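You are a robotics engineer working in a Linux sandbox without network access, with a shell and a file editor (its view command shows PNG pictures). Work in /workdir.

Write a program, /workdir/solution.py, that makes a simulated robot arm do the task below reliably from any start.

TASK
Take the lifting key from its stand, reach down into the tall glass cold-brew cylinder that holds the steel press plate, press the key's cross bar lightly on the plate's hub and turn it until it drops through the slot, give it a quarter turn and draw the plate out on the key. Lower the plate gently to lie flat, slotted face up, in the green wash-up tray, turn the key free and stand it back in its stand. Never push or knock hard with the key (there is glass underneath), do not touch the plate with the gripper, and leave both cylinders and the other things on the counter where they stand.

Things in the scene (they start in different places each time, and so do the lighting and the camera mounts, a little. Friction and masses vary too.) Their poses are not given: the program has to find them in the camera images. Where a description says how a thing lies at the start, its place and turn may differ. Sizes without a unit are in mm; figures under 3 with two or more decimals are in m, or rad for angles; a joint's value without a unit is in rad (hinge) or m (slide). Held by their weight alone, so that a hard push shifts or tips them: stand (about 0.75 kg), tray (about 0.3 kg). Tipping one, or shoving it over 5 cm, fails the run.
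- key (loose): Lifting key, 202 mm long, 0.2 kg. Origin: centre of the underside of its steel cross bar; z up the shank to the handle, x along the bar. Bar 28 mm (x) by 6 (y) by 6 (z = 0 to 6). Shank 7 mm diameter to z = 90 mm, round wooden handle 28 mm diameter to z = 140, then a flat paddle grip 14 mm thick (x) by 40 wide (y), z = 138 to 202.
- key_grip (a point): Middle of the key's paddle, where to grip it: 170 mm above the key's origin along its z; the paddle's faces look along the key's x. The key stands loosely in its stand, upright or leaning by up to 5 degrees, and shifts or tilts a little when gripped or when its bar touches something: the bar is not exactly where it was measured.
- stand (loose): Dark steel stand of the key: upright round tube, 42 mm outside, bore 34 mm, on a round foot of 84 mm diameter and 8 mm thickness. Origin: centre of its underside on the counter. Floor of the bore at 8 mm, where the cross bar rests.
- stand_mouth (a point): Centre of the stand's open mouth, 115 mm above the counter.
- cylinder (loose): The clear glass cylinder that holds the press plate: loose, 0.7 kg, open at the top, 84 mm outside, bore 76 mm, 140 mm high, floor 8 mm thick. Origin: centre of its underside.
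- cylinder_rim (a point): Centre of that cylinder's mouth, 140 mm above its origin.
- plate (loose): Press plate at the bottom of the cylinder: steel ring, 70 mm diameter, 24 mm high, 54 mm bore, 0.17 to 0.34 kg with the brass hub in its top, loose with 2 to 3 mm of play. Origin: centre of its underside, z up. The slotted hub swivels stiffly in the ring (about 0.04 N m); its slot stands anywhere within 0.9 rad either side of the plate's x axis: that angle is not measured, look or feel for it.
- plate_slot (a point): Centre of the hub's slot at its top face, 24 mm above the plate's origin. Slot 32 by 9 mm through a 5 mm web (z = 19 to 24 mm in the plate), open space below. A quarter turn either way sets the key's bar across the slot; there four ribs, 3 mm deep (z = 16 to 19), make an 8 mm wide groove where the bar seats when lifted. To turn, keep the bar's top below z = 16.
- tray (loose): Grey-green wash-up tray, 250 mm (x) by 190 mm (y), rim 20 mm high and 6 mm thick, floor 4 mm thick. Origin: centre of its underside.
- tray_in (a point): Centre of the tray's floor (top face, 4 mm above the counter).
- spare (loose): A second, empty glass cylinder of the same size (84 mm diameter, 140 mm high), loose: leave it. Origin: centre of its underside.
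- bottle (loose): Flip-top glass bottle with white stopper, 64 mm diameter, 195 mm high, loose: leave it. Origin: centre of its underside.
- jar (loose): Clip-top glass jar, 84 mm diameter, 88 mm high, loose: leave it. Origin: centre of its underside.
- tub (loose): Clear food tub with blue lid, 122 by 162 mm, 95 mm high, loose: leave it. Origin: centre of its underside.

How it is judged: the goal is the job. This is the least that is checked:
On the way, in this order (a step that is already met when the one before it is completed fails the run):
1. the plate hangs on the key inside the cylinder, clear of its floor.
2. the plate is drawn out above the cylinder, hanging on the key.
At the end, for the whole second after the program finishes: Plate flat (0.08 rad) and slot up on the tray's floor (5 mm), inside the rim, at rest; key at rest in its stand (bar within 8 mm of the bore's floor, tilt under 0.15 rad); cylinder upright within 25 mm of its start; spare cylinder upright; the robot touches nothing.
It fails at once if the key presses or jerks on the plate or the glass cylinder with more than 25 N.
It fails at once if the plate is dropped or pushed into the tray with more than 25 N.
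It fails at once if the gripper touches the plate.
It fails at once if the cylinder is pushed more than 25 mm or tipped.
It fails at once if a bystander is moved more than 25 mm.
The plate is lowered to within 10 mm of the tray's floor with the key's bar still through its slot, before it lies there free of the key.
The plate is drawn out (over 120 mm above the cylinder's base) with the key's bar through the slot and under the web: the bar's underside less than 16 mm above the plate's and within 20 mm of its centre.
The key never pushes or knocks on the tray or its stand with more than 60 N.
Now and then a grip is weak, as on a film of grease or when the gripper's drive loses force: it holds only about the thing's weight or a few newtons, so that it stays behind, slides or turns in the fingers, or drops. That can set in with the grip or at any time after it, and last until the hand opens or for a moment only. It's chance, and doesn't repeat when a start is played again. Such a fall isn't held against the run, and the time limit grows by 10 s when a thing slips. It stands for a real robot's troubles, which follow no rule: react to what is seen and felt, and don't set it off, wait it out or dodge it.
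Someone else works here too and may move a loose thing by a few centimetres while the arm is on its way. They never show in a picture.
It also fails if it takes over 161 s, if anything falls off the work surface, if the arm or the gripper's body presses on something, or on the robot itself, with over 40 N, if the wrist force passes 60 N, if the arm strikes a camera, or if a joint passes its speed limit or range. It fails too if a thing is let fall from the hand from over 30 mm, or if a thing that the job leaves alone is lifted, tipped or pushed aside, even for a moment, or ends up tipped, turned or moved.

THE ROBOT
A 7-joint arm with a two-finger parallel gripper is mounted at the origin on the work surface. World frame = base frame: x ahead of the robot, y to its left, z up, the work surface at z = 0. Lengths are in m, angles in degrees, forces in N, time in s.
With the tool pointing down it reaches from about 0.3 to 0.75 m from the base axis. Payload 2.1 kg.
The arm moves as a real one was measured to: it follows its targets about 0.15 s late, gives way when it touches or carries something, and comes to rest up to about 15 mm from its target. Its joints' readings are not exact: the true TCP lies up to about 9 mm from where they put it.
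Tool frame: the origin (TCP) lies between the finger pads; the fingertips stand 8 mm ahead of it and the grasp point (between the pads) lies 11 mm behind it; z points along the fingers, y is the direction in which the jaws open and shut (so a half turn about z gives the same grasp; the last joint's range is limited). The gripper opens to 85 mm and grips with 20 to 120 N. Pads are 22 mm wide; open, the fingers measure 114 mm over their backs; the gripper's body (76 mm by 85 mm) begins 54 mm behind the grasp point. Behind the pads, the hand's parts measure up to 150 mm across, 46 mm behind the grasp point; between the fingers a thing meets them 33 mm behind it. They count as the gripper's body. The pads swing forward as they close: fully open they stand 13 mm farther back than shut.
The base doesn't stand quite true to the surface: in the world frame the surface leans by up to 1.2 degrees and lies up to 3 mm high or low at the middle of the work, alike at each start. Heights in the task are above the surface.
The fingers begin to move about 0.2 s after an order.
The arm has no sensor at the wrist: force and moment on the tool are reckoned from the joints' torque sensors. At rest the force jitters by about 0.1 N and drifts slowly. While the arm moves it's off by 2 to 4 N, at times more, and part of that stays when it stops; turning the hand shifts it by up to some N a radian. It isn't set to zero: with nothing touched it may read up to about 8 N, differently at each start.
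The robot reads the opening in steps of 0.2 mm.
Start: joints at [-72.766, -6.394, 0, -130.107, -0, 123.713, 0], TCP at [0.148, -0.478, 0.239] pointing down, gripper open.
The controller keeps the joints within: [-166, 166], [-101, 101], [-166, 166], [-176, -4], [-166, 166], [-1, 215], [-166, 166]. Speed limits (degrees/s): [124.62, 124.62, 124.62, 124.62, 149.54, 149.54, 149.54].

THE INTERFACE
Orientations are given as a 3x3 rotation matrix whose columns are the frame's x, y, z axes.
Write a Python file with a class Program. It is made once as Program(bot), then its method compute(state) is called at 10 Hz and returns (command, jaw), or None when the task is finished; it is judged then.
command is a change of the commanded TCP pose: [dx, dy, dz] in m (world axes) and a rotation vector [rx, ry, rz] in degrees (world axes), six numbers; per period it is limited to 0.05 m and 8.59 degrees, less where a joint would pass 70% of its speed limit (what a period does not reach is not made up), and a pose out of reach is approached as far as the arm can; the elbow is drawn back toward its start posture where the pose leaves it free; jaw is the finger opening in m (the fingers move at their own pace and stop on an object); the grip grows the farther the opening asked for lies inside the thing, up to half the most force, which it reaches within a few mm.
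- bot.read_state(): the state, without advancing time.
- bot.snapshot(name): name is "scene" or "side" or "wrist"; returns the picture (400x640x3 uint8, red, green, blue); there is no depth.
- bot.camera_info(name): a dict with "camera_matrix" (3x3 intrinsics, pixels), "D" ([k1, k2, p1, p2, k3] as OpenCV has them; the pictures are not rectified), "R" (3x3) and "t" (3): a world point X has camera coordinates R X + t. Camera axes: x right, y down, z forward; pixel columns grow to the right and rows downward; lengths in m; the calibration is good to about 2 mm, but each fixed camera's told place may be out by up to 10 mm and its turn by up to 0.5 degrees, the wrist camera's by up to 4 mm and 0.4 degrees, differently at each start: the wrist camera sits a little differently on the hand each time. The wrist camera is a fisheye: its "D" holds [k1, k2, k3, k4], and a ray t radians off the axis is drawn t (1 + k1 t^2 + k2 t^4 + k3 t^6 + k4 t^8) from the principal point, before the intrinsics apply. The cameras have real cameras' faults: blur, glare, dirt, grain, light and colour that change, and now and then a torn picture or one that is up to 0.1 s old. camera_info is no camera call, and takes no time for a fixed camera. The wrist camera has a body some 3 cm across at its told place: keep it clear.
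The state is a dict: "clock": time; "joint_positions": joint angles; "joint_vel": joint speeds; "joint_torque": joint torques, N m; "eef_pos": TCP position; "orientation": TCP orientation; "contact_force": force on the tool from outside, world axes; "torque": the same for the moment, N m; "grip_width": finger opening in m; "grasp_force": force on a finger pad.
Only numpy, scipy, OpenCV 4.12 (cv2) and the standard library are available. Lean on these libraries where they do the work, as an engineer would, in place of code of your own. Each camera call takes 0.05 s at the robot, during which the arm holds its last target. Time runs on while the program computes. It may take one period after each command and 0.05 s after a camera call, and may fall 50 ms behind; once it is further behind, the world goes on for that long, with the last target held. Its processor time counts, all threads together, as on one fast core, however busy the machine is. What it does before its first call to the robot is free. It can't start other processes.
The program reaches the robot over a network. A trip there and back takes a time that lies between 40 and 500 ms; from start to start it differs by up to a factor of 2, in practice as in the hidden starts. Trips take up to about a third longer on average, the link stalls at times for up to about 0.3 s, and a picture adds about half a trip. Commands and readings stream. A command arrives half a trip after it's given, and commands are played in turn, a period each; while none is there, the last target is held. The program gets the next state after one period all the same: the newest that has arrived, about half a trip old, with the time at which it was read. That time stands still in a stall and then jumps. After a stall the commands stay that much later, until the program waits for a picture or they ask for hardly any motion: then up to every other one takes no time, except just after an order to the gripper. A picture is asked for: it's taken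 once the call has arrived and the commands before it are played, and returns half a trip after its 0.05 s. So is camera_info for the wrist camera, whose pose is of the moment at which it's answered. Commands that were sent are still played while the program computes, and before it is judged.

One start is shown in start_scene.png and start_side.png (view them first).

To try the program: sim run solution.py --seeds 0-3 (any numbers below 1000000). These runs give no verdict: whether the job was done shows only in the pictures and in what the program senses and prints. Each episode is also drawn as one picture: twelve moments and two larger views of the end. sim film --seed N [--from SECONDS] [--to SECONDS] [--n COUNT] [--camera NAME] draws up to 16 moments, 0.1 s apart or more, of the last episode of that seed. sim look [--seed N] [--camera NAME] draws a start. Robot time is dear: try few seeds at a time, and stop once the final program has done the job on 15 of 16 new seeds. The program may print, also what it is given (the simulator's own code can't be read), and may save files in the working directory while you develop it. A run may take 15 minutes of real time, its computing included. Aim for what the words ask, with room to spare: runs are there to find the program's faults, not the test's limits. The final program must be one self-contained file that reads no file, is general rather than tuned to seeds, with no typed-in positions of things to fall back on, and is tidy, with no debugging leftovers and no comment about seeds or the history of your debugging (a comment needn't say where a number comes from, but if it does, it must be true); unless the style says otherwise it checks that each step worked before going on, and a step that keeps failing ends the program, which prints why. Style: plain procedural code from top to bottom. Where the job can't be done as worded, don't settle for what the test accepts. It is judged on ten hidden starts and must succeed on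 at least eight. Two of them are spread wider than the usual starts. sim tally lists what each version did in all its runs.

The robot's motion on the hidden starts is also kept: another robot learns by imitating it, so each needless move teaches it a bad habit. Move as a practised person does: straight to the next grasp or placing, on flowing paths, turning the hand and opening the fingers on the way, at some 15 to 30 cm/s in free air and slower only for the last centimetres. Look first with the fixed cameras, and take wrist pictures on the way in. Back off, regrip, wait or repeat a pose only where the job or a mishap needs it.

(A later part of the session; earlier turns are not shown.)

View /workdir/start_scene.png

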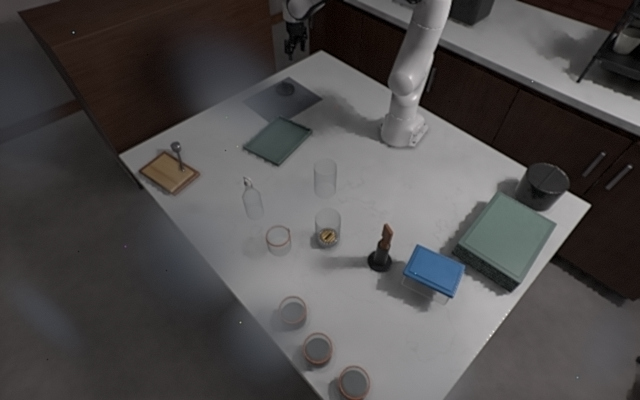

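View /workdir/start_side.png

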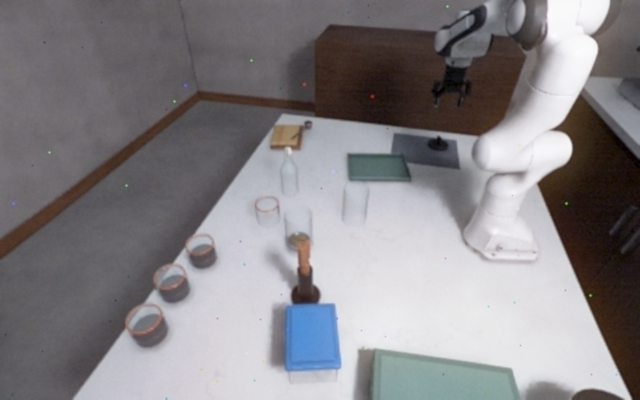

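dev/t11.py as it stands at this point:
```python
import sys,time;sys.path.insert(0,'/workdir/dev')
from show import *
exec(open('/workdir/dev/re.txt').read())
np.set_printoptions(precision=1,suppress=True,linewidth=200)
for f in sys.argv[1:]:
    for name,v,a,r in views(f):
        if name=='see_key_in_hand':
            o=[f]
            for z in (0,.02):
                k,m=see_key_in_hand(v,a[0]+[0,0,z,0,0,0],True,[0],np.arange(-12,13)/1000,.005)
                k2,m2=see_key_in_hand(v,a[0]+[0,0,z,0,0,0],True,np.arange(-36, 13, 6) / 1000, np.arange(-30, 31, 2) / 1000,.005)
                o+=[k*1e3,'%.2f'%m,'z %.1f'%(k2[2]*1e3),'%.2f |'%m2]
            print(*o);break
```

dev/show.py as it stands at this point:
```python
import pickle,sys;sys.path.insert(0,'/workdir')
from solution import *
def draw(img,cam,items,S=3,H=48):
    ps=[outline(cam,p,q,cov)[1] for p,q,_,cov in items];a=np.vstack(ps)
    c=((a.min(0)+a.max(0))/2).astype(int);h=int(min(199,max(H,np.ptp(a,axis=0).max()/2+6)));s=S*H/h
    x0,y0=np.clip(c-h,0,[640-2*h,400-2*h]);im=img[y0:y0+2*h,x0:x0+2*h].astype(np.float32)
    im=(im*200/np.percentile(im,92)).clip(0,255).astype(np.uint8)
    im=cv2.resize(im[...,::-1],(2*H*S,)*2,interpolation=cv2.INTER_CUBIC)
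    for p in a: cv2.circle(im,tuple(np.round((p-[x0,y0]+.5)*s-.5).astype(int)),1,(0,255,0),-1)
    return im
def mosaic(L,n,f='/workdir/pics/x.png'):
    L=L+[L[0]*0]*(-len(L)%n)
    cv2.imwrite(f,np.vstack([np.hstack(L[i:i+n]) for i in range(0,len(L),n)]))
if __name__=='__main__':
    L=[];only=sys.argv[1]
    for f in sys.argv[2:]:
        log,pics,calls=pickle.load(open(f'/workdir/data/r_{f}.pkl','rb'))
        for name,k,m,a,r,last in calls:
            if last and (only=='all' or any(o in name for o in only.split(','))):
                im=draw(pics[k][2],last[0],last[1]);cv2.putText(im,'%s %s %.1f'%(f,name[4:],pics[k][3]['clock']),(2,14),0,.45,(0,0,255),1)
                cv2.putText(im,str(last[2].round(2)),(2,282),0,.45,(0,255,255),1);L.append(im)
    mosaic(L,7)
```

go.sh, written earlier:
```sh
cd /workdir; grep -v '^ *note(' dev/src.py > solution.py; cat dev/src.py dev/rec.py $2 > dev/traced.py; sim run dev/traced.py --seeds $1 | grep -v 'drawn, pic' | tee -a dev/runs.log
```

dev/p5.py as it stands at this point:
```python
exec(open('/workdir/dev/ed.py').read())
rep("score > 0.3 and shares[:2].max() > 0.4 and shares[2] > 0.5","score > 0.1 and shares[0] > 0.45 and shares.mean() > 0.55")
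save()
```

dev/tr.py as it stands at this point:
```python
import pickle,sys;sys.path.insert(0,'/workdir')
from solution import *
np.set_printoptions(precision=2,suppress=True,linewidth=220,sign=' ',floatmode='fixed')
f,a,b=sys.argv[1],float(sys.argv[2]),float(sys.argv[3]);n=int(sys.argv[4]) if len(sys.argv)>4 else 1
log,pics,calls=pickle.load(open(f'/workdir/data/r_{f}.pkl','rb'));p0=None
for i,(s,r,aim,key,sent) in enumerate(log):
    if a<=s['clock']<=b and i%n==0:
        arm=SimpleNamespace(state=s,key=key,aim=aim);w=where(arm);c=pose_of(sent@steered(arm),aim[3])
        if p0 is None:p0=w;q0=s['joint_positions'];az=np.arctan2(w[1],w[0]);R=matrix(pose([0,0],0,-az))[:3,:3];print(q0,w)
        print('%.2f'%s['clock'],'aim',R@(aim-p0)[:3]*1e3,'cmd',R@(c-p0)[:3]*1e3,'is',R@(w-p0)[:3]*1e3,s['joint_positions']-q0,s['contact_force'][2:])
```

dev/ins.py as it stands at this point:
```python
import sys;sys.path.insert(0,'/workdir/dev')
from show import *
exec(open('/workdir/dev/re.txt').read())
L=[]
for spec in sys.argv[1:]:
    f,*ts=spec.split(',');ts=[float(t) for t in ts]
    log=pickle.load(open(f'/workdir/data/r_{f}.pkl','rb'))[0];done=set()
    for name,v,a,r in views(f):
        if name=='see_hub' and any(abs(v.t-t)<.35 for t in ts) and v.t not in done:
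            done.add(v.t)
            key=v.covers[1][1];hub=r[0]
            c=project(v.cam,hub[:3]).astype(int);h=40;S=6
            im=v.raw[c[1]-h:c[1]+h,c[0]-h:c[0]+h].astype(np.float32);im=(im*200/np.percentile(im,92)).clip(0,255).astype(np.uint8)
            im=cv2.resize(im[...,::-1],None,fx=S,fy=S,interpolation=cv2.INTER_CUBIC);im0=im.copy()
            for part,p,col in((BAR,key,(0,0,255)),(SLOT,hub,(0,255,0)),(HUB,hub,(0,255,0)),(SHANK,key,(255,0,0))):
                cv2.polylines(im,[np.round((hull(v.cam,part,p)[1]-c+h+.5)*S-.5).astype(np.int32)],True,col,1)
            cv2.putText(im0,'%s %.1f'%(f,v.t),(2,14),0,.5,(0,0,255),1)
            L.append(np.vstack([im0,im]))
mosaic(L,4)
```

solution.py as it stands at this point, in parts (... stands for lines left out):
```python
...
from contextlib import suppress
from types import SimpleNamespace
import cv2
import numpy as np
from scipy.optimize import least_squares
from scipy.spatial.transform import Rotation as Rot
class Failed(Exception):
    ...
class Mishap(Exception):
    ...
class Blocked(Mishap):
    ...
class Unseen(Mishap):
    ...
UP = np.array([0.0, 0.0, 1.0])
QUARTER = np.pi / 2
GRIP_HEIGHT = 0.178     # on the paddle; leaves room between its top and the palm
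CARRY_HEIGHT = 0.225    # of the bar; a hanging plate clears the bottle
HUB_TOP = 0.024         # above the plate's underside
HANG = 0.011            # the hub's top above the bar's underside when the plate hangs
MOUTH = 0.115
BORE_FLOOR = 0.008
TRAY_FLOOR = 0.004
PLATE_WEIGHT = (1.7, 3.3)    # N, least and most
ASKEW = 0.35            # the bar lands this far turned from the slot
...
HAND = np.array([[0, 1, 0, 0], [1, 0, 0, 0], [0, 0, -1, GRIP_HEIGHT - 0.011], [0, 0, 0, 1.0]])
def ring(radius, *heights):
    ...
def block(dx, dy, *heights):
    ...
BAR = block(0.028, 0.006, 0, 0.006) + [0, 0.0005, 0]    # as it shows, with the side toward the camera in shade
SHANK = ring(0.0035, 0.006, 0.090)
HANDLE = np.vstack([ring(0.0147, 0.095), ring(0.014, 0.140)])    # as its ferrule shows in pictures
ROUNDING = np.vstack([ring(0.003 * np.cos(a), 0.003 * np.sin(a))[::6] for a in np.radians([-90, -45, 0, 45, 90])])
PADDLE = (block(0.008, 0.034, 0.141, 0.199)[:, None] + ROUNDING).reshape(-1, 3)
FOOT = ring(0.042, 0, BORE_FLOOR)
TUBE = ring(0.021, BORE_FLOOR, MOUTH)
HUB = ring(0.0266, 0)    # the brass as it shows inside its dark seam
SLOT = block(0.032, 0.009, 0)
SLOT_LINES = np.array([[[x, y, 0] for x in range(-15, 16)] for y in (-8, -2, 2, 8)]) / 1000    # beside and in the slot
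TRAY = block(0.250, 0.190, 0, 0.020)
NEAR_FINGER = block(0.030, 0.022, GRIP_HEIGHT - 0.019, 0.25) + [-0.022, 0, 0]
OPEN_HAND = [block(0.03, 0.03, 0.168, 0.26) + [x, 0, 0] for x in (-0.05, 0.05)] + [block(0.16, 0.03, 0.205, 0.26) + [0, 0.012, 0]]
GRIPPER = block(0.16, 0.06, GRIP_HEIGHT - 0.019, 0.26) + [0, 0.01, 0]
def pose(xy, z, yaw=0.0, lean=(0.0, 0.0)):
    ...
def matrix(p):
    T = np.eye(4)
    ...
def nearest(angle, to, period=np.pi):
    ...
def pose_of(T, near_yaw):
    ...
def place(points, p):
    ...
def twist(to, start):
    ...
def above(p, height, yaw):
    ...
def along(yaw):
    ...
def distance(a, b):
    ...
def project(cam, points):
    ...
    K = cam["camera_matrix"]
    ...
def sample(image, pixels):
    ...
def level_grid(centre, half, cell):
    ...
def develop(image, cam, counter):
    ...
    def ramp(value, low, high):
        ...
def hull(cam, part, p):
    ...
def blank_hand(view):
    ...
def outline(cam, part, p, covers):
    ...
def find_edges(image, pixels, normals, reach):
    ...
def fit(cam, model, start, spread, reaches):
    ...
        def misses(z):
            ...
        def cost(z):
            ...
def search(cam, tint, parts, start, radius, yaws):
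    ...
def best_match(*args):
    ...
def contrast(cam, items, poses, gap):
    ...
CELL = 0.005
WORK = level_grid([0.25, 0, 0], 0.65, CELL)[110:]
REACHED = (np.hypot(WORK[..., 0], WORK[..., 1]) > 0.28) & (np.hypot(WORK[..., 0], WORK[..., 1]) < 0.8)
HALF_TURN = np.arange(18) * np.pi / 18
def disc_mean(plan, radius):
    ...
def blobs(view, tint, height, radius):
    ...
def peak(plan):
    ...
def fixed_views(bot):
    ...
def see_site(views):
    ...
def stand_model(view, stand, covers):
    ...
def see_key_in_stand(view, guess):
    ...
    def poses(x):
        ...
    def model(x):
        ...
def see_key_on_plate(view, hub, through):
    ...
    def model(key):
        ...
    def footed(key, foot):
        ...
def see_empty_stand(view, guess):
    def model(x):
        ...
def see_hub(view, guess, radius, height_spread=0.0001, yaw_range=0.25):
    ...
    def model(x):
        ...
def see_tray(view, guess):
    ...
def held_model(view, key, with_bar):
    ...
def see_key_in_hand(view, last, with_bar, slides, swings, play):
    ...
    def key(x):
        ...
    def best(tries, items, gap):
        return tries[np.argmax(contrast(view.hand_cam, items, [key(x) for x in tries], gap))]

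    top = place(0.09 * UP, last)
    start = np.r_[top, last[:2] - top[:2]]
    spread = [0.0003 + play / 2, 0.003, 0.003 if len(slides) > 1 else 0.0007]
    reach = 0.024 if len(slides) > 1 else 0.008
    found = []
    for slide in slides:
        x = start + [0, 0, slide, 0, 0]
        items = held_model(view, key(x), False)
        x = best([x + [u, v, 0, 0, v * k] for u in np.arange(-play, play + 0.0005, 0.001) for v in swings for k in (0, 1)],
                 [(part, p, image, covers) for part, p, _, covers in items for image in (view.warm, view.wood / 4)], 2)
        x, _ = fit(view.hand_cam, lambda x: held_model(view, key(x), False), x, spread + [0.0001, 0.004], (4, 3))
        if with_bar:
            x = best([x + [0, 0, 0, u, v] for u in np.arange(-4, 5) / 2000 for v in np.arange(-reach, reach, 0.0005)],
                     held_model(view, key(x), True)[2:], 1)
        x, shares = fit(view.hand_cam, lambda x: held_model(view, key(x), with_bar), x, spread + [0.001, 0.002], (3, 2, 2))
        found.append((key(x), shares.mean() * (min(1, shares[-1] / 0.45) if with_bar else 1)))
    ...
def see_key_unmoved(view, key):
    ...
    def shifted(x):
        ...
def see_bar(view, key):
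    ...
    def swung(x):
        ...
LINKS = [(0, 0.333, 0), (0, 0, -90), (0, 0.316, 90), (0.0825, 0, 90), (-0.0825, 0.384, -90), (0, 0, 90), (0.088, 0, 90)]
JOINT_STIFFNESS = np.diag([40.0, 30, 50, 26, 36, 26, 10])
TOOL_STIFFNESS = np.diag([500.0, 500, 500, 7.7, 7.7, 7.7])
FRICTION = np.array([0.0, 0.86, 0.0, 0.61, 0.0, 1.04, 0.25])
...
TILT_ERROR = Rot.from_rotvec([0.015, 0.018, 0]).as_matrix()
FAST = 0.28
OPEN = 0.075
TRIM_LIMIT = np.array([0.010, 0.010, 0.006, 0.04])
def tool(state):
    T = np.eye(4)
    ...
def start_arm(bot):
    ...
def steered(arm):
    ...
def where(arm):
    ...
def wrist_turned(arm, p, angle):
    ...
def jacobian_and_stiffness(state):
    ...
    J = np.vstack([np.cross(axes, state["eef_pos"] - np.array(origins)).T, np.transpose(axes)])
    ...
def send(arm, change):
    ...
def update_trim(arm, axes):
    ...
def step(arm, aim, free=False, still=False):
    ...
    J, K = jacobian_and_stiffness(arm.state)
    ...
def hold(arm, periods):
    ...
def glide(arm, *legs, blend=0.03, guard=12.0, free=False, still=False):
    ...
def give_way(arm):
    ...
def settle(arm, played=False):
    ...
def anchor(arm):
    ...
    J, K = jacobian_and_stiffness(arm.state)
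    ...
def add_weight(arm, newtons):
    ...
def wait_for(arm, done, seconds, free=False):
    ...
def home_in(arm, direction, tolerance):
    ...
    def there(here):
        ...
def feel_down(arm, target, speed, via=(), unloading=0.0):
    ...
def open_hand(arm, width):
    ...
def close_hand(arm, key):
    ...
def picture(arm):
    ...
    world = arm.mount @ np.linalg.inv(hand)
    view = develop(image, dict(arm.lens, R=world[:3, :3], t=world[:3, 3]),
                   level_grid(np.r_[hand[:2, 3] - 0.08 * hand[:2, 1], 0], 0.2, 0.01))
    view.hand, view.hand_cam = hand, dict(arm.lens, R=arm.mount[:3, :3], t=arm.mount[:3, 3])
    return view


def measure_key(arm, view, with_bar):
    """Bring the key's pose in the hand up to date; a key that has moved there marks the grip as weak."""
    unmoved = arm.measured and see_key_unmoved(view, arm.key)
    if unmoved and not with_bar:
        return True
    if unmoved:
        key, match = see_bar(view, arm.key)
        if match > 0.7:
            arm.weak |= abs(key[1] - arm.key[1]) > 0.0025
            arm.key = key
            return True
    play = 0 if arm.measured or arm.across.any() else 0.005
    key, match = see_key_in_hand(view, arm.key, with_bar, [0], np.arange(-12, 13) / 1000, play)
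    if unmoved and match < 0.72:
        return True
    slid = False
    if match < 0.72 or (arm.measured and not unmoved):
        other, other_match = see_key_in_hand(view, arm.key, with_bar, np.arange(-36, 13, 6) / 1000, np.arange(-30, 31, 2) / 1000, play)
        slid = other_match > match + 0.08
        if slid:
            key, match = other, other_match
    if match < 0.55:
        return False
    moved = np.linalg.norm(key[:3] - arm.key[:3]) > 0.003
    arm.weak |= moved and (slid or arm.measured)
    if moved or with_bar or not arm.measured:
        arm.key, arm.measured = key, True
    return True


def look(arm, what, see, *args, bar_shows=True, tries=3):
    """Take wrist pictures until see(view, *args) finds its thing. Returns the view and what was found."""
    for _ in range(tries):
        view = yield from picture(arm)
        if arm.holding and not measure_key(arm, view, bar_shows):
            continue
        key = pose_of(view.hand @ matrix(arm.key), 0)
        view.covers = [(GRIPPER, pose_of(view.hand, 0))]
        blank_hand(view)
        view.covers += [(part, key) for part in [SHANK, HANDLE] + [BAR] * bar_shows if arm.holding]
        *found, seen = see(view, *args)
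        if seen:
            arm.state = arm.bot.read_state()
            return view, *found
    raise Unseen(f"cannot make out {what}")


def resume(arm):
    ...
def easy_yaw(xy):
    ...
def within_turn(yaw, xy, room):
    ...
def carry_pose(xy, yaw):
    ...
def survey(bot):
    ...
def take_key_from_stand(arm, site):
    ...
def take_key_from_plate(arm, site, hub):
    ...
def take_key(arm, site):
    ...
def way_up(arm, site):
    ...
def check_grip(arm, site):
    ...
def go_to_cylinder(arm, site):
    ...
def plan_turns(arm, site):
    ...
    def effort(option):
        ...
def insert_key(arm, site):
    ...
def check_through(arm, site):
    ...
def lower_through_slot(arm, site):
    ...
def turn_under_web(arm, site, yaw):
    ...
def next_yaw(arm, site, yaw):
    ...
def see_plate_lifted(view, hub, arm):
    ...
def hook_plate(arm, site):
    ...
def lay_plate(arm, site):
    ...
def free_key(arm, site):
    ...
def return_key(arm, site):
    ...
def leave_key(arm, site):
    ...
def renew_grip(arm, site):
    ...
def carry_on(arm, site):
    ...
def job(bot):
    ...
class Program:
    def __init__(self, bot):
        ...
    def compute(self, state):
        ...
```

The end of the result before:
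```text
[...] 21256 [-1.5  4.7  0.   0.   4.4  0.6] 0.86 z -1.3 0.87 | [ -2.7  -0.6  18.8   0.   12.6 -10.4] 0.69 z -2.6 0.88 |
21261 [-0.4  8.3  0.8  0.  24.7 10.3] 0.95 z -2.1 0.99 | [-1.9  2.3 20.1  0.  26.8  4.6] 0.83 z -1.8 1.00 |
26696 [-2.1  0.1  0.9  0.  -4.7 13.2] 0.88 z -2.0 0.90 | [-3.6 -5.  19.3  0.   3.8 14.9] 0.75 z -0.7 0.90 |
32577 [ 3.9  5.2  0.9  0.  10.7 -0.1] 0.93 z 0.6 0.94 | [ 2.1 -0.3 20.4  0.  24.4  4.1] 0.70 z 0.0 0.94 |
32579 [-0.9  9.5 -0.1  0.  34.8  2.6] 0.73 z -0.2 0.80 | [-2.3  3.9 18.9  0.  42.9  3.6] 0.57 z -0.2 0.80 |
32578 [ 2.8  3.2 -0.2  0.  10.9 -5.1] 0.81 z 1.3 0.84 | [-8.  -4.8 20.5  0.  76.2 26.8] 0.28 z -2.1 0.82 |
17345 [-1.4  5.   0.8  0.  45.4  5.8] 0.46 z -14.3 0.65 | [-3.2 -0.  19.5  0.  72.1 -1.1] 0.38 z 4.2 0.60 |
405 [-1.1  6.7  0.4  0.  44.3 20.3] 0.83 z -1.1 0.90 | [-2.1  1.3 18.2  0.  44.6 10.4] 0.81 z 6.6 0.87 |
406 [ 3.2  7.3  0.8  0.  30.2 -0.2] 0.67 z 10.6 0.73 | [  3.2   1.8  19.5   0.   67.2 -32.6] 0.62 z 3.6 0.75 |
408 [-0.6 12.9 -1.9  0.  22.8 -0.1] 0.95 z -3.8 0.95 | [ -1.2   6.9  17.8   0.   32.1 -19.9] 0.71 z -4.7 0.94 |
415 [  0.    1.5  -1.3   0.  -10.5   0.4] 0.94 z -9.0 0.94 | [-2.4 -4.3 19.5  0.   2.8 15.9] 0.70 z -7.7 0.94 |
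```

```bash
cd /workdir && cat > dev/p18.py <<'E'
exec(open('/workdir/dev/ed.py').read())
rep("shares.mean() * (min(1, shares[-1] / 0.45) if with_bar else 1)","shares.mean() * min(1, shares[1] / 0.7, shares[-1] / 0.45)")
rep("slid = other_match > match + 0.08","slid = other_match > max(0.7, match + 0.08)")
save()
E
python3 dev/p18.py; grep -v '^ *note(' dev/src.py > solution.py
for f in "405 406 408 415" "26189 26190 26194 26195" "32577 32579 32578 17345" "26695 21256 21261 26696"; do OMP_NUM_THREADS=1 python3 dev/t11.py $f > /tmp/ob_${f:0:4} & done; wait; cat /tmp/ob_* | sed 's/\[[^]]*\]//g'; bash dev/go.sh 18,19,20,21 dev/inj2.py
```

```text
26189  0.38 z -6.0 0.99 |  0.35 z 2.7 0.50 |
26190  0.88 z -4.2 0.90 |  0.34 z -3.2 0.91 |
26194  0.82 z 3.4 0.83 |  0.41 z 0.9 0.86 |
26195  0.88 z -2.0 0.90 |  0.46 z -2.0 0.90 |
26695  0.91 z -1.1 0.92 |  0.29 z -1.4 0.92 |
21256  0.86 z -1.3 0.87 |  0.34 z -2.6 0.88 |
21261  0.95 z -2.1 0.99 |  0.50 z -1.8 1.00 |
26696  0.88 z -2.0 0.90 |  0.38 z -0.7 0.90 |
32577  0.93 z 0.6 0.94 |  0.21 z 0.0 0.94 |
32579  0.73 z -0.2 0.80 |  0.24 z -0.2 0.80 |
32578  0.81 z 1.3 0.84 |  0.16 z -2.1 0.82 |
17345  0.46 z 7.5 0.60 |  0.12 z 4.2 0.60 |
405  0.83 z -1.1 0.90 |  0.45 z 6.6 0.87 |
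406  0.67 z 10.6 0.73 |  0.62 z 3.6 0.75 |
408  0.95 z -3.8 0.95 |  0.23 z -4.7 0.94 |
415  0.94 z -9.0 0.94 |  0.29 z -7.7 0.94 |
seed 18: stopped at 0.00 s: the program stopped with an error, or used up its computing time (0.0 s)
  peaks (forces smoothed over 0.04 s; joint_speed as a share of its limit): {'wrist_N': 0.0, 'joint_speed': 0.0}
  printed:
    Traceback (most recent call last):
      File "/workdir/dev/traced.py", line 1209, in <module>
        _lal=look_at_lift
             ^^^^^^^^^^^^
    NameError: name 'look_at_lift' is not defined
seed 19: stopped at 0.00 s: the program stopped with an error, or used up its computing time (0.0 s)
  peaks (forces smoothed over 0.04 s; joint_speed as a share of its limit): {'wrist_N': 0.0, 'joint_speed': 0.0}
  printed:
    Traceback (most recent call last):
      File "/workdir/dev/traced.py", line 1209, in <module>
        _lal=look_at_lift
             ^^^^^^^^^^^^
    NameError: name 'look_at_lift' is not defined
seed 20: stopped at 0.00 s: the program stopped with an error, or used up its computing time (0.0 s)
  peaks (forces smoothed over 0.04 s; joint_speed as a share of its limit): {'wrist_N': 0.0, 'joint_speed': 0.0}
  printed:
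    Traceback (most recent call last):
      File "/workdir/dev/traced.py", line 1209, in <module>
        _lal=look_at_lift
             ^^^^^^^^^^^^
    NameError: name 'look_at_lift' is not defined
seed 21: stopped at 0.00 s: the program stopped with an error, or used up its computing time (0.0 s)
  peaks (forces smoothed over 0.04 s; joint_speed as a share of its limit): {'wrist_N': 0.0, 'joint_speed': 0.0}
  printed:
    Traceback (most recent call last):
      File "/workdir/dev/traced.py", line 1209, in <module>
        _lal=look_at_lift
             ^^^^^^^^^^^^
    NameError: name 'look_at_lift' is not defined
4 run
```

```bash
cd /workdir && cat > dev/p19.py <<'E'
exec(open('/workdir/dev/ed.py').read())
func('measure_key','''
def measure_key(arm, view, with_bar):
    """Bring the key's pose in the hand up to date, if the picture allows. A key that has moved marks the grip as weak."""
    unmoved = arm.measured and see_key_unmoved(view, arm.key)
    if unmoved and not with_bar:
        return True
    if unmoved:
        key, match = see_bar(view, arm.key)
        note(arm, "bar", key - arm.key, match)
        if match > 0.7:
            arm.weak |= abs(key[1] - arm.key[1]) > 0.0025
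            arm.key = key
            return True
    play = 0 if arm.measured or arm.across.any() else 0.005
    key, match = see_key_in_hand(view, arm.key, with_bar, [0], np.arange(-12, 13) / 1000, play)
    note(arm, "in hand", key, match)
    if not unmoved and (arm.measured or match < 0.72):
        slid, better = see_key_in_hand(view, arm.key, with_bar, np.arange(-36, 13, 6) / 1000, np.arange(-30, 31, 2) / 1000, play)
        note(arm, "slid?", slid, better)
        if not arm.measured and abs(slid[2] - arm.key[2]) < 0.009:
            # A first picture tells so small a slide less well than the grip did.
            slid, better = see_key_in_hand(view, slid, with_bar, [arm.key[2] - slid[2]], np.arange(-3, 4) / 1000, 0)
        if better > max(0.68, match + 0.08):
            key, match = slid, better
    if match < (0.72 if unmoved else 0.55):
        return unmoved
    shift = key[:3] - arm.key[:3]
    moved = np.linalg.norm(shift) > 0.0035 if arm.measured else abs(shift[2]) > 0.008
    if moved or with_bar or not arm.measured:
        arm.key, arm.measured, arm.weak = key, True, arm.weak or moved
    return True
''')
save()
E
python3 dev/p19.py; cat > dev/inj2.py <<'E'

_cg=check_grip
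def check_grip(arm,site,_n=[0]):
    _n[0]+=1
    if _n[0]==4 and _os.getpid()%2: arm.weak=True
    _cg(arm,site)
E
bash dev/go.sh 18,19,20,21 dev/inj2.py
```

```text
seed 18: ran (108.03 s, 2.98 s of it while the program computed)
  peaks (forces smoothed over 0.04 s; joint_speed as a share of its limit): {'wrist_N': 4.7, 'joint_speed': 0.42}
  printed:
    /workdir/data/r_7393.pkl
    8.1 the key in its stand [488.5 395.1   1.8   0.  -25.9   6.6] [491.6 395.2   9.8 357.6 -21.7 -19.8] True err [-1.8  0.9 -1.4 -3.3  9.  12.7]
    11.0 grip [ -2.    0.2  -1.8 -15.3   0.   -1.3] 0.013 58.818
    14.4 in hand [-0.3  5.3  2.1  0.  16.6  0.2] 0.76
    14.4 the hub [ 458.4  209.4   33.1 1530.5  -25.9    6.6] True err [-8.8  5.8  2.1 -1.2 -9.2 -0.9]
    17.8 bar [ 0.   0.6  0.   0.   4.2 -0.3] 0.964
    17.8 the hub [  460.8   209.4    35.  -1624.9   -25.9     6.6] True err [ 1.6  0.1 -1.8  3.8 -7.9 -1. ]
    19.7 feel [-0.4  0.4  1.3 -3.9  3.6  1.3] 3.193
    20.5 feel [-0.4  0.4  5.3 -4.1  3.6  1.2] 4.007
    22.3 dropped True [-2.3  0.3  3.2 62.4  1.9  4.9] -0.717 -0.003
    26.4 the slot [  460.5   203.4    31.7 -1645.    -25.9     6.6] True err [-1.4 -0.4 -0.1 -1.6  1.8  9.9]
    26.7 miss along/across 5.486 0.797 88.771
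    29.5 homed [ 0.3  0.4  0.6  0.  -0.9  0.6] 0.0
    31.9 the plate hanging [  459.8   202.3    52.8 -1659.7   -34.3    13.9] True err [-1.1 -1.6 -0.9 -2.7 -2.3 -1.6]
    At 32.0 s: the key moves in the fingers.
    Taking a fresh grip at the stand.
    37.6 the slot [  462.4   207.7    31.7 -1678.7   -25.9     6.6] True err [ 1.3  1.3  0.8 -2.1  7.1 -6.8]
    37.8 miss along/across -3.116 0.264 -1.827
    39.5 homed [ 1.2 -1.1  1.5  1.5 -2.5  3.2]
    41.7 bar [ 0.  -0.3  0.   0.  -2.2 -0.2] 1.0
    41.7 the plate resting [  461.4   207.7    35.7 -1740.6   -25.9     6.6] True err [-0.1 -1.   1.1 -2.1 -5.3  2. ]
    45.4 bar [ 0.7 -0.1  0.   0.  -0.5 -4.3] 0.893
    45.4 the stand [494.8 396.2   2.7   0.   12.9 -19. ] True err [-12.5   3.   -5.9  -2.1   9.9  17.4]
    47.7 mouth True [ 0.3 -3.7  2.6  1.  -8.4 -4.6] -1.466
    50.4 floor True [  1.2   0.4   3.2  -0.2  -5.5 -11.4] 0.637
    53.2 the key in its stand [494.3 397.5   2.8   0.    2.4 -21.3] [497.3 394.5  10.8 620.3 -27.8 -65.1] True err [  4.9  -2.3   6.    2.3 -13.7 -10.3]
    55.7 grip [-4.7  2.6 -4.7 -6.8 20.4 22.6] 0.013 58.494
    59.1 in hand [ -0.2  -5.1   4.5   0.  -37.9   0. ] 0.896
    59.1 the hub [  462.4   204.6    30.6 -1673.6     2.4   -21.3] True err [-11.    7.4   0.9   0.2   5.9   6. ]
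    61.7 bar [-0.8  0.1  0.   0.   0.6  5.6] 0.821
    61.7 the hub [  461.8   206.4    33.8 -1665.1     2.4   -21.3] True err [ 3.   0.2 -2.3 -1.  -2.8  1.4]
    63.5 feel [ 0.7 -1.6  3.2  2.8 -3.3 -4.1] 3.508
    65.7 dropped True [-1.2 -0.3  2.6 -5.9 -5.8 -1.5] 0.26 -0.001
    69.9 the slot [  463.    209.9    32.5 -1635.8     2.4   -21.3] True err [  2.9  -0.7  -2.2   3.5  -6.  -15.8]
    70.1 miss along/across -4.329 -2.185 -88.43
    71.2 homed [ 0.3 -0.2  1.4 -5.2 -5.1  7.7] 0.0
    73.6 the plate resting [  465.8   217.2    38.9 -1696.1     2.4   -21.3] True err [-0.3  0.1 -0.9  1.9 -8.5 12.4]
    73.7 off 7.166
    77.0 the slot [  463.8   211.2    32.5 -1752.5     2.4   -21.3] True err [ 2.9  2.3  0.8 -0.7 -3.4  6.6]
    77.2 miss along/across 1.422 -1.869 -96.647
    80.6 homed [ 0.8  0.3  0.5 -7.4 -0.7  2.5] 1.1
    82.9 the plate resting [  462.2   207.6    40.2 -1836.5     2.4   -21.3] True err [-2.2 -2.2 -0.8 14.8 -3.7  4.9]
    83.0 off -1.359
    86.4 the slot [  464.4   209.9    32.5 -1790.5     2.4   -21.3] True err [ 3.3  2.1  1.2 -6.4  1.3 -0.8]
    86.5 miss along/across 3.898 -1.914 -91.811
    88.2 homed [ 0.7  0.1 -0.8  1.5 -2.1  3.9] 0.5
    90.6 the plate resting [  463.1   207.     39.8 -1851.2     2.4   -21.3] True err [-1.8 -2.2 -0.4 -3.8 -5.9  7.7]
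    90.7 off -0.689
    94.2 the slot [  464.6   209.4    32.5 -1790.6     2.4   -21.3] True err [ 2.7  2.1  1.1  0.8 -0.7  1.6]
    94.4 miss along/across 3.129 -1.912 -90.054
    96.0 homed [ 0.7  0.2 -0.4 -0.7 -1.7  2.5] -0.6
    98.3 the plate resting [  463.2   206.6    41.  -1825.4     2.4   -21.3] True err [-1.6 -2.3 -0.3 -0.4 -5.2  5.6]
    98.4 off -0.551
    101.8 the slot [  465.2   210.1    32.5 -1789.5     2.4   -21.3] True err [ 2.8  2.1  1.2 -1.1  0.1 -0.4]
    102.0 miss along/across 1.879 -1.891 -89.878
    104.0 homed [ 0.6  0.3  0.2  0.  -1.8  2.5] -1.7
    106.3 the plate hanging [  461.4   204.4    53.7 -1838.3   -15.4   -23.1] True err [-2.  -2.6 -0.8 -0.8 -5.4  5.6]
    106.4 off -3.558
    Stopped: the bar does not seat in the groove.
seed 19: ran (61.23 s, 2.39 s of it while the program computed)
  peaks (forces smoothed over 0.04 s; joint_speed as a share of its limit): {'wrist_N': 9.7, 'joint_speed': 0.41}
  printed:
    /workdir/data/r_7394.pkl
    7.7 the key in its stand [540.9 148.4  -0.8   0.    1.7 -10.8] [541.  146.7   7.2 192.9   0.1 -10.8] True err [ 2.2  4.  -3.4 -7.3 18.9 -5.2]
    10.9 grip [-1.6  0.4  0.5 -5.  -6.1 13. ] 0.013 58.27
    14.6 in hand [ 2.5  4.  -0.1  0.  18.3 -2.7] 0.848
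    14.6 the hub [376.6 303.9  28.2 596.9   1.7 -10.8] True err [ -1.    4.1   2.  -11.8 -28.3 -16.3]
    17.7 bar [-0.1 -1.4  0.   0.  -9.6  0.9] 0.893
    17.7 the hub [373.8 302.6  28.6 614.4   1.7 -10.8] True err [-3.3  1.2 -1.8 -5.3  7.1 16. ]
    19.8 feel [-0.7  1.5  4.7 -2.7  5.9  0.3] 5.535
    21.6 dropped True [-2.  -0.2  2.  83.   2.8  5.1] 0.439 0.0
    25.8 the slot [374.8 303.5  28.8 627.7   1.7 -10.8] True err [ 0.7  1.  -0.7 -0.7  1.   9. ]
    25.9 miss along/across 0.261 -0.235 90.692
    27.9 homed [ 0.2  0.4  0.6 -0.1  2.9 -4.4] 0.0
    30.3 the plate hanging [373.5 301.9  48.8 650.9  11.9   7.6] True err [-1.6 -2.7 -2.1  0.2  2.1 -6.6]
    30.4 off 0.7
    36.0 the tray [ 458.8 -337.9   -3.2  -22.9    0.     0. ] True err [ -9.   -2.2  -2.1 -11.4 -12.9   3.4]
    36.1 hanging [  -0.8    0.9   11.  1578.8    0.     0. ]
    38.7 feel [ 3.1 -1.8  6.6 18.4  2.6  1.2] 13.4
    42.6 the slot [ 461.3 -340.1   22.5  664.3    1.7  -10.8] True err [  1.   -1.6  -0.8 -10.3  10.7 -12.9]
    42.7 miss along/across -0.535 1.974 182.864
    43.9 homed [ -0.3   1.1  -1.8 -15.4   4.1  -0.6]
    46.1 bar [-0.4 -0.8  0.   0.  -5.5  2.5] 1.0
    46.1 the plate resting [ 459.8 -340.1   23.9  658.3    1.7  -10.8] True err [ 0.1  1.2  3.5 -0.6 11.3  4.7]
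    51.0 bar [-0.1  0.2  0.   0.   1.6  0.8] 0.714
    51.0 the stand [546.4 147.8  -0.6   0.   11.6 -15.5] True err [-7.8 -3.1 -4.2 -4.2 -7.8  1.9]
    53.4 mouth True [-1.1 -1.8  4.7 -2.9 -3.7  6.2] -0.932
    56.1 floor True [ 0.9  0.1  3.3 -2.   1.7  6.1] 0.059
    59.4 the key in its stand [546.5 148.2  -1.1   0.   -7.6 -12.1] [548.6 146.3   6.9 268.2 -29.3 -40.4] True err [ 4.5 -2.3  4.   6.4 -9.6 -5.1]
    Done.
seed 20: ran (60.96 s, 3.14 s of it while the program computed)
  peaks (forces smoothed over 0.04 s; joint_speed as a share of its limit): {'wrist_N': 6.32, 'joint_speed': 0.41}; upsets: ['tray was moved 26 mm at 34.1 s']
  printed:
    /workdir/data/r_7396.pkl
    8.7 the key in its stand [385.1 212.5  -1.1   0.   21.8 -21. ] [ 384.5  211.3    6.9 3041.9   18.7  -20.9] True err [ 2.5  1.4 -2.5 -5.4 11.7  6. ]
    11.5 grip [-0.6 -1.2  0.3 -2.9 -4.7  3.6] 0.013 58.348
    15.2 in hand [ -0.1   0.1  -0.7   0.  -20.   -1.4] 0.981
    15.2 the hub [ 519.    49.    28.7 -927.6   21.8  -21. ] True err [-4.1 -2.3 -1.3  5.6 -7.5 -1.2]
    18.0 bar [-0.7  0.7  0.   0.   4.9  4.4] 0.929
    18.0 the hub [ 519.7   49.7   31.  -939.8   21.8  -21. ] True err [  1.1  -4.4  -0.4   6.3 -15.5   0.2]
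    19.9 feel [ 0.2  0.7  5.3  0.5  1.3 -2. ] 3.792
    21.9 dropped True [-1.2 -0.1  2.8 24.8  0.5  2.9] 0.685 0.001
    26.0 the slot [ 520.2   48.    31.8 -895.6   21.8  -21. ] True err [ 0.2 -0.  -0.2 -1.4 -0.7  8.6]
    26.2 miss along/across 1.492 -0.575 92.548
    27.8 homed [ 0.9  0.8 -1.3 -1.9  0.6 -5.1] 0.0
    30.3 the plate hanging [ 518.3   48.5   53.  -909.5    6.   -13.9] True err [-1.8 -0.4 -0.7  3.4  0.4 -1.7]
    30.4 off -0.711
    35.2 the tray [ 394.3 -308.3   -0.2   90.1    0.     0. ] True err [-4.8  2.6 -2.1 16.  -3.1 -7.4]
    35.3 hanging [  -1.7    0.1   11.  1545.2    0.     0. ]
    38.0 feel [ 2.5 -1.2  6.8 -1.2  1.2 -0.8] 6.792
    41.9 the slot [ 392.1 -306.1   25.6 -941.    21.8  -21. ] True err [ 0.7 -0.4 -0.6 -1.2  8.   7.7]
    42.1 miss along/across -6.209 -2.182 -2.191
    44.1 homed [ 1.2 -0.3  0.3 -3.5  2.  -3.7]
    46.3 bar [ 0.  -0.8  0.   0.  -5.6 -0.3] 0.966
    46.3 the plate resting [ 391.8 -305.9   23.2 -927.4   21.8  -21. ] True err [-0.6  1.4  2.2 -2.2  4.1 -7.9]
    51.4 bar [ 0.  -0.9  0.   0.  -5.7 -0.1] 0.966
    51.4 the stand [384.6 213.4  -1.2   0.   30.4 -16.5] True err [-12.6  -0.7  -2.9   9.6   8.8  -4.2]
    53.9 mouth True [-0.9 -0.1  3.3  8.4 -1.8 13.2] -1.937
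    56.3 floor True [ 0.8  0.1  5.  -9.4 -5.   8.6] -1.269
    59.1 the key in its stand [384.3 212.5  -2.1   0.   17.8 -16.3] [385.8 209.9   5.9 484.7  -3.  -17.7] True err [ 3.9  2.1  3.2 12.   1.2 -2.4]
    Done.
seed 21: ran (64.07 s, 2.08 s of it while the program computed)
  peaks (forces smoothed over 0.04 s; joint_speed as a share of its limit): {'wrist_N': 6.09, 'joint_speed': 0.41}
  printed:
    /workdir/data/r_7398.pkl
    8.0 the key in its stand [400.3 343.4   0.2   0.   22.8 -16.3] [399.5 339.1   8.2 318.8  -7.1  -5.9] True err [ 2.3  2.5 -2.8 -7.  15.3  6.1]
    10.8 grip [-0.4 -0.6  0.3  0.4 -5.6  5.1] 0.013 58.061
    14.9 in hand [ 0.7  3.7 -1.8  0.   1.9 -3.2] 0.955
    14.9 the hub [ 616.6   16.4   35.4 1450.1   22.8  -16.3] True err [ -0.2   2.7  -2.6  14.2 -27.5 -27.1]
    18.7 bar [-0.3  0.3  0.   0.   2.2  2. ] 0.893
    18.7 the hub [  616.1    20.7    35.6 -1712.9    22.8   -16.3] True err [-0.5  1.2  0.8  1.3 -1.2 26.7]
    20.8 feel [ 0.4  2.4  1.8 -0.3  8.7 -1.1] 0.365
    21.6 feel [ 1.2  3.2  5.8 -1.6 14.  -2.7] 3.074
    23.1 dropped True [ -2.    1.2   2.8 133.6  16.7   2.5] -2.19 -0.003
    27.1 the slot [  617.8    18.7    32.9 -1682.4    22.8   -16.3] True err [ 0.1 -2.7  0.2 -0.2  2.   4.8]
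    27.4 miss along/across -0.791 0.986 91.5
    30.7 homed [ 0.5  1.3  0.4 -0.7 19.2  1.4] 0.0
    33.1 the plate hanging [  618.     18.3    54.4 -1694.     45.     12.6] True err [-0.5  0.  -0.5  2.8 21.3 -2.5]
    33.3 off 0.108
    37.8 the tray [ 536.5 -377.1    0.9  -11.2    0.     0. ] True err [-10.4  -3.2  -1.2  15.8 -16.9  12.4]
    38.0 hanging [   0.6    0.4   11.  1567.2    0.     0. ]
    40.5 feel [ 2.9  0.2  5.1  6.6  8.  -3.1] 7.631
    44.3 the slot [  537.8  -375.3    25.1 -1678.9    22.8   -16.3] True err [ 0.3 -0.   0.2 -8.2 24.7 -8.7]
    44.4 miss along/across -1.45 -2.127 -0.218
    47.1 homed [  0.5  -0.6   0.4   1.2 -11.    7.7]
    49.4 bar [ 0.2 -0.2  0.   0.  -1.5 -1.2] 0.857
    49.4 the plate resting [  537.3  -375.5    27.2 -1687.     22.8   -16.3] True err [ -3.4   0.4   1.5  -5.2 -16.9   7. ]
    54.9 bar [ 0.2  0.2  0.   0.   1.5 -1.5] 0.964
    54.9 the stand [407.9 348.6  -0.3   0.  -12.  -54.4] True err [-9.2  4.1 -4.4  3.2  5.   8.1]
    57.1 mouth True [-0.2 -1.7  4.  -4.7 -2.9  1.7] -0.911
    59.5 floor True [ 0.6 -2.3  6.7 -0.3 -6.   2.2] 1.154
    62.3 the key in its stand [405.8 351.5  -1.2   0.    0.6 -26.1] [406.  354.3   6.8 765.7  23.4 -39.4] True err [ 4.9  0.1  4.1  0.8 -7.2 -7.1]
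    Done.
4 run
```

```bash
cd /workdir && OMP_NUM_THREADS=1 python3 - <<'E'
import sys;sys.path.insert(0,'dev')
from show import *
L=[]
for f,ts in (('7393',(31.9,69.9,73.6,82.9,90.6,106.3)),):
    log,pics,calls=pickle.load(open(f'data/r_{f}.pkl','rb'));done=set()
    for name,k,m,a,r,last in calls:
        t=pics[k][3]['clock']
        if last and any(abs(t-x)<.4 for x in ts) and name=='see_hub':
            im=draw(pics[k][2],last[0],last[1],S=4);cv2.putText(im,'%.1f z%.0f %s'%(t,r[0][2]*1e3,last[2].round(2)),(2,14),0,.5,(0,0,255),1);L.append(im)
mosaic(L,4)
E
```

View /workdir/pics/x.png

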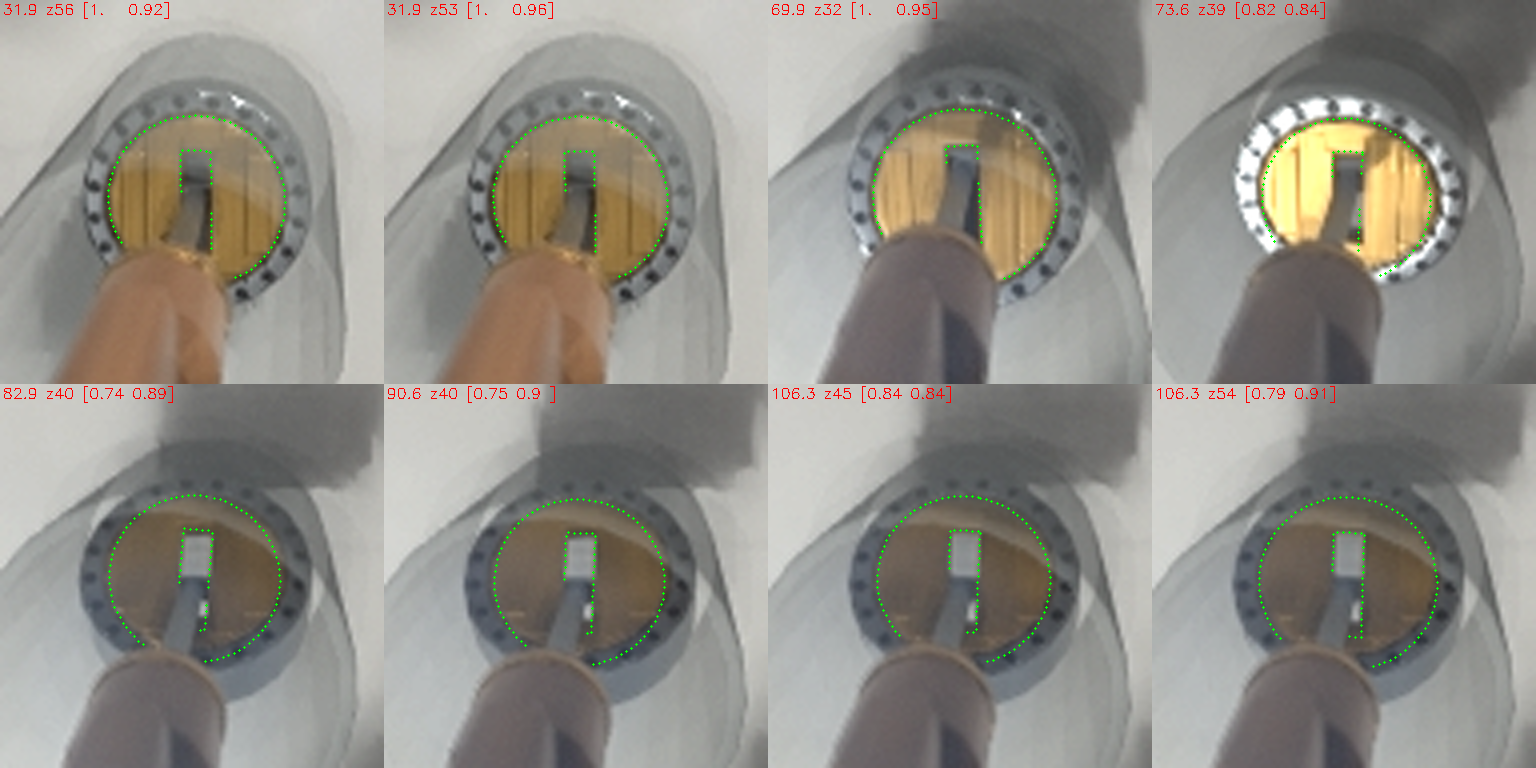

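```bash
cd /workdir && sed -i 's/for part,p,col in((BAR,key,(0,0,255))/for part,p,col in((HANDLE,key,(255,255,0)),(BAR,key,(0,0,255))/' dev/ins.py; OMP_NUM_THREADS=1 python3 dev/ins.py 7393,26.4,61.7,69.9,86.4; python3 dev/tr.py 7393 86.3 90.7 2
```

View /workdir/pics/x.png

```text
[  26.68   -0.71   -0.86 -134.33   -2.73  135.87  -51.51] [ 0.47  0.21  0.01 -0.19 -0.01 -0.03]
86.65 aim [-1.18 -0.97  0.59] cmd [-4.81  1.74  6.64] is [ 0.00  0.00  0.00] [ 0.00  0.00  0.00  0.00  0.00  0.00  0.00] [-0.62]
86.85 aim [-2.48 -2.04  1.35] cmd [-6.11  0.68  7.40] is [ 0.00 -0.00  0.00] [-0.00 -0.00  0.00 -0.00 -0.00  0.00 -0.00] [-0.83]
87.04 aim [-2.66 -2.18  2.26] cmd [-5.92  0.51  8.45] is [-0.00 -0.00  0.00] [-0.00  0.00  0.00  0.00 -0.00 -0.00 -0.00] [-0.86]
87.25 aim [-2.66 -2.18  3.32] cmd [-4.92  0.35 10.04] is [-0.03 -0.14 -0.01] [-0.02  0.00  0.00 -0.00 -0.00 -0.00  0.04] [-0.73]
87.43 aim [-2.66 -2.18  3.32] cmd [-5.47  0.06 10.50] is [-0.58 -0.86 -0.13] [-0.10 -0.00 -0.00 -0.00 -0.00 -0.07  0.54] [-0.47]
87.65 aim [-2.66 -2.18  3.32] cmd [-5.86 -0.01 11.07] is [-1.26 -1.70  0.22] [-0.19 -0.06  0.00 -0.00 -0.00 -0.20  1.08] [-0.46]
87.83 aim [-2.66 -2.18  3.32] cmd [-5.97  0.04 11.46] is [-1.49 -1.89  1.03] [-0.21 -0.18  0.00  0.00  0.00 -0.32  1.17] [-0.81]
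88.03 aim [-2.66 -2.18  3.32] cmd [-6.18  0.05 11.69] is [-1.73 -2.16  2.01] [-0.23 -0.23 -0.00  0.12 -0.00 -0.57  1.27] [-1.23]
88.24 aim [-2.66 -2.18  3.91] cmd [-6.24  0.10 12.42] is [-1.96 -2.41  2.52] [-0.25 -0.30  0.00  0.13 -0.00 -0.65  1.46] [-1.29]
88.42 aim [-2.66 -2.18  5.25] cmd [-6.33  0.22 13.77] is [-2.07 -2.50  3.08] [-0.26 -0.38 -0.00  0.13 -0.00 -0.72  1.51] [-1.19]
88.64 aim [-2.66 -2.18  6.60] cmd [-6.46  0.27 15.12] is [-2.10 -2.51  3.51] [-0.26 -0.43  0.00  0.13 -0.00 -0.77  1.57] [-1.06]
88.83 aim [-2.66 -2.18  7.94] cmd [-6.63  0.31 16.47] is [-2.14 -2.54  3.71] [-0.27 -0.46 -0.00  0.13 -0.00 -0.79  1.63] [-1.16]
89.01 aim [-2.66 -2.18 13.39] cmd [-6.75  0.32 21.92] is [-2.19 -2.56  4.42] [-0.27 -0.54  0.00  0.15 -0.00 -0.89  1.63] [-1.10]
89.25 aim [-2.66 -2.18 22.99] cmd [-6.78  0.46 31.54] is [-2.36 -2.63  6.24] [-0.27 -0.73 -0.00  0.22 -0.00 -1.16  1.63] [-2.94]
89.45 aim [-2.66 -2.18 29.82] cmd [-6.80  0.57 38.37] is [-2.48 -2.64  6.32] [-0.27 -0.74 -0.00  0.23 -0.00 -1.19  1.63] [-2.93]
89.64 aim [-2.66 -2.18 29.82] cmd [-6.80  0.57 38.37] is [-2.74 -2.71  7.33] [-0.27 -0.82  0.00  0.33 -0.00 -1.42  1.63] [-4.07]
89.82 aim [-2.78 -2.16 28.09] cmd [  3.49   1.56  28.59] is [-3.29 -2.97 12.47] [-0.27 -1.24  0.00  0.72 -0.00 -2.37  1.63] [-3.83]
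```

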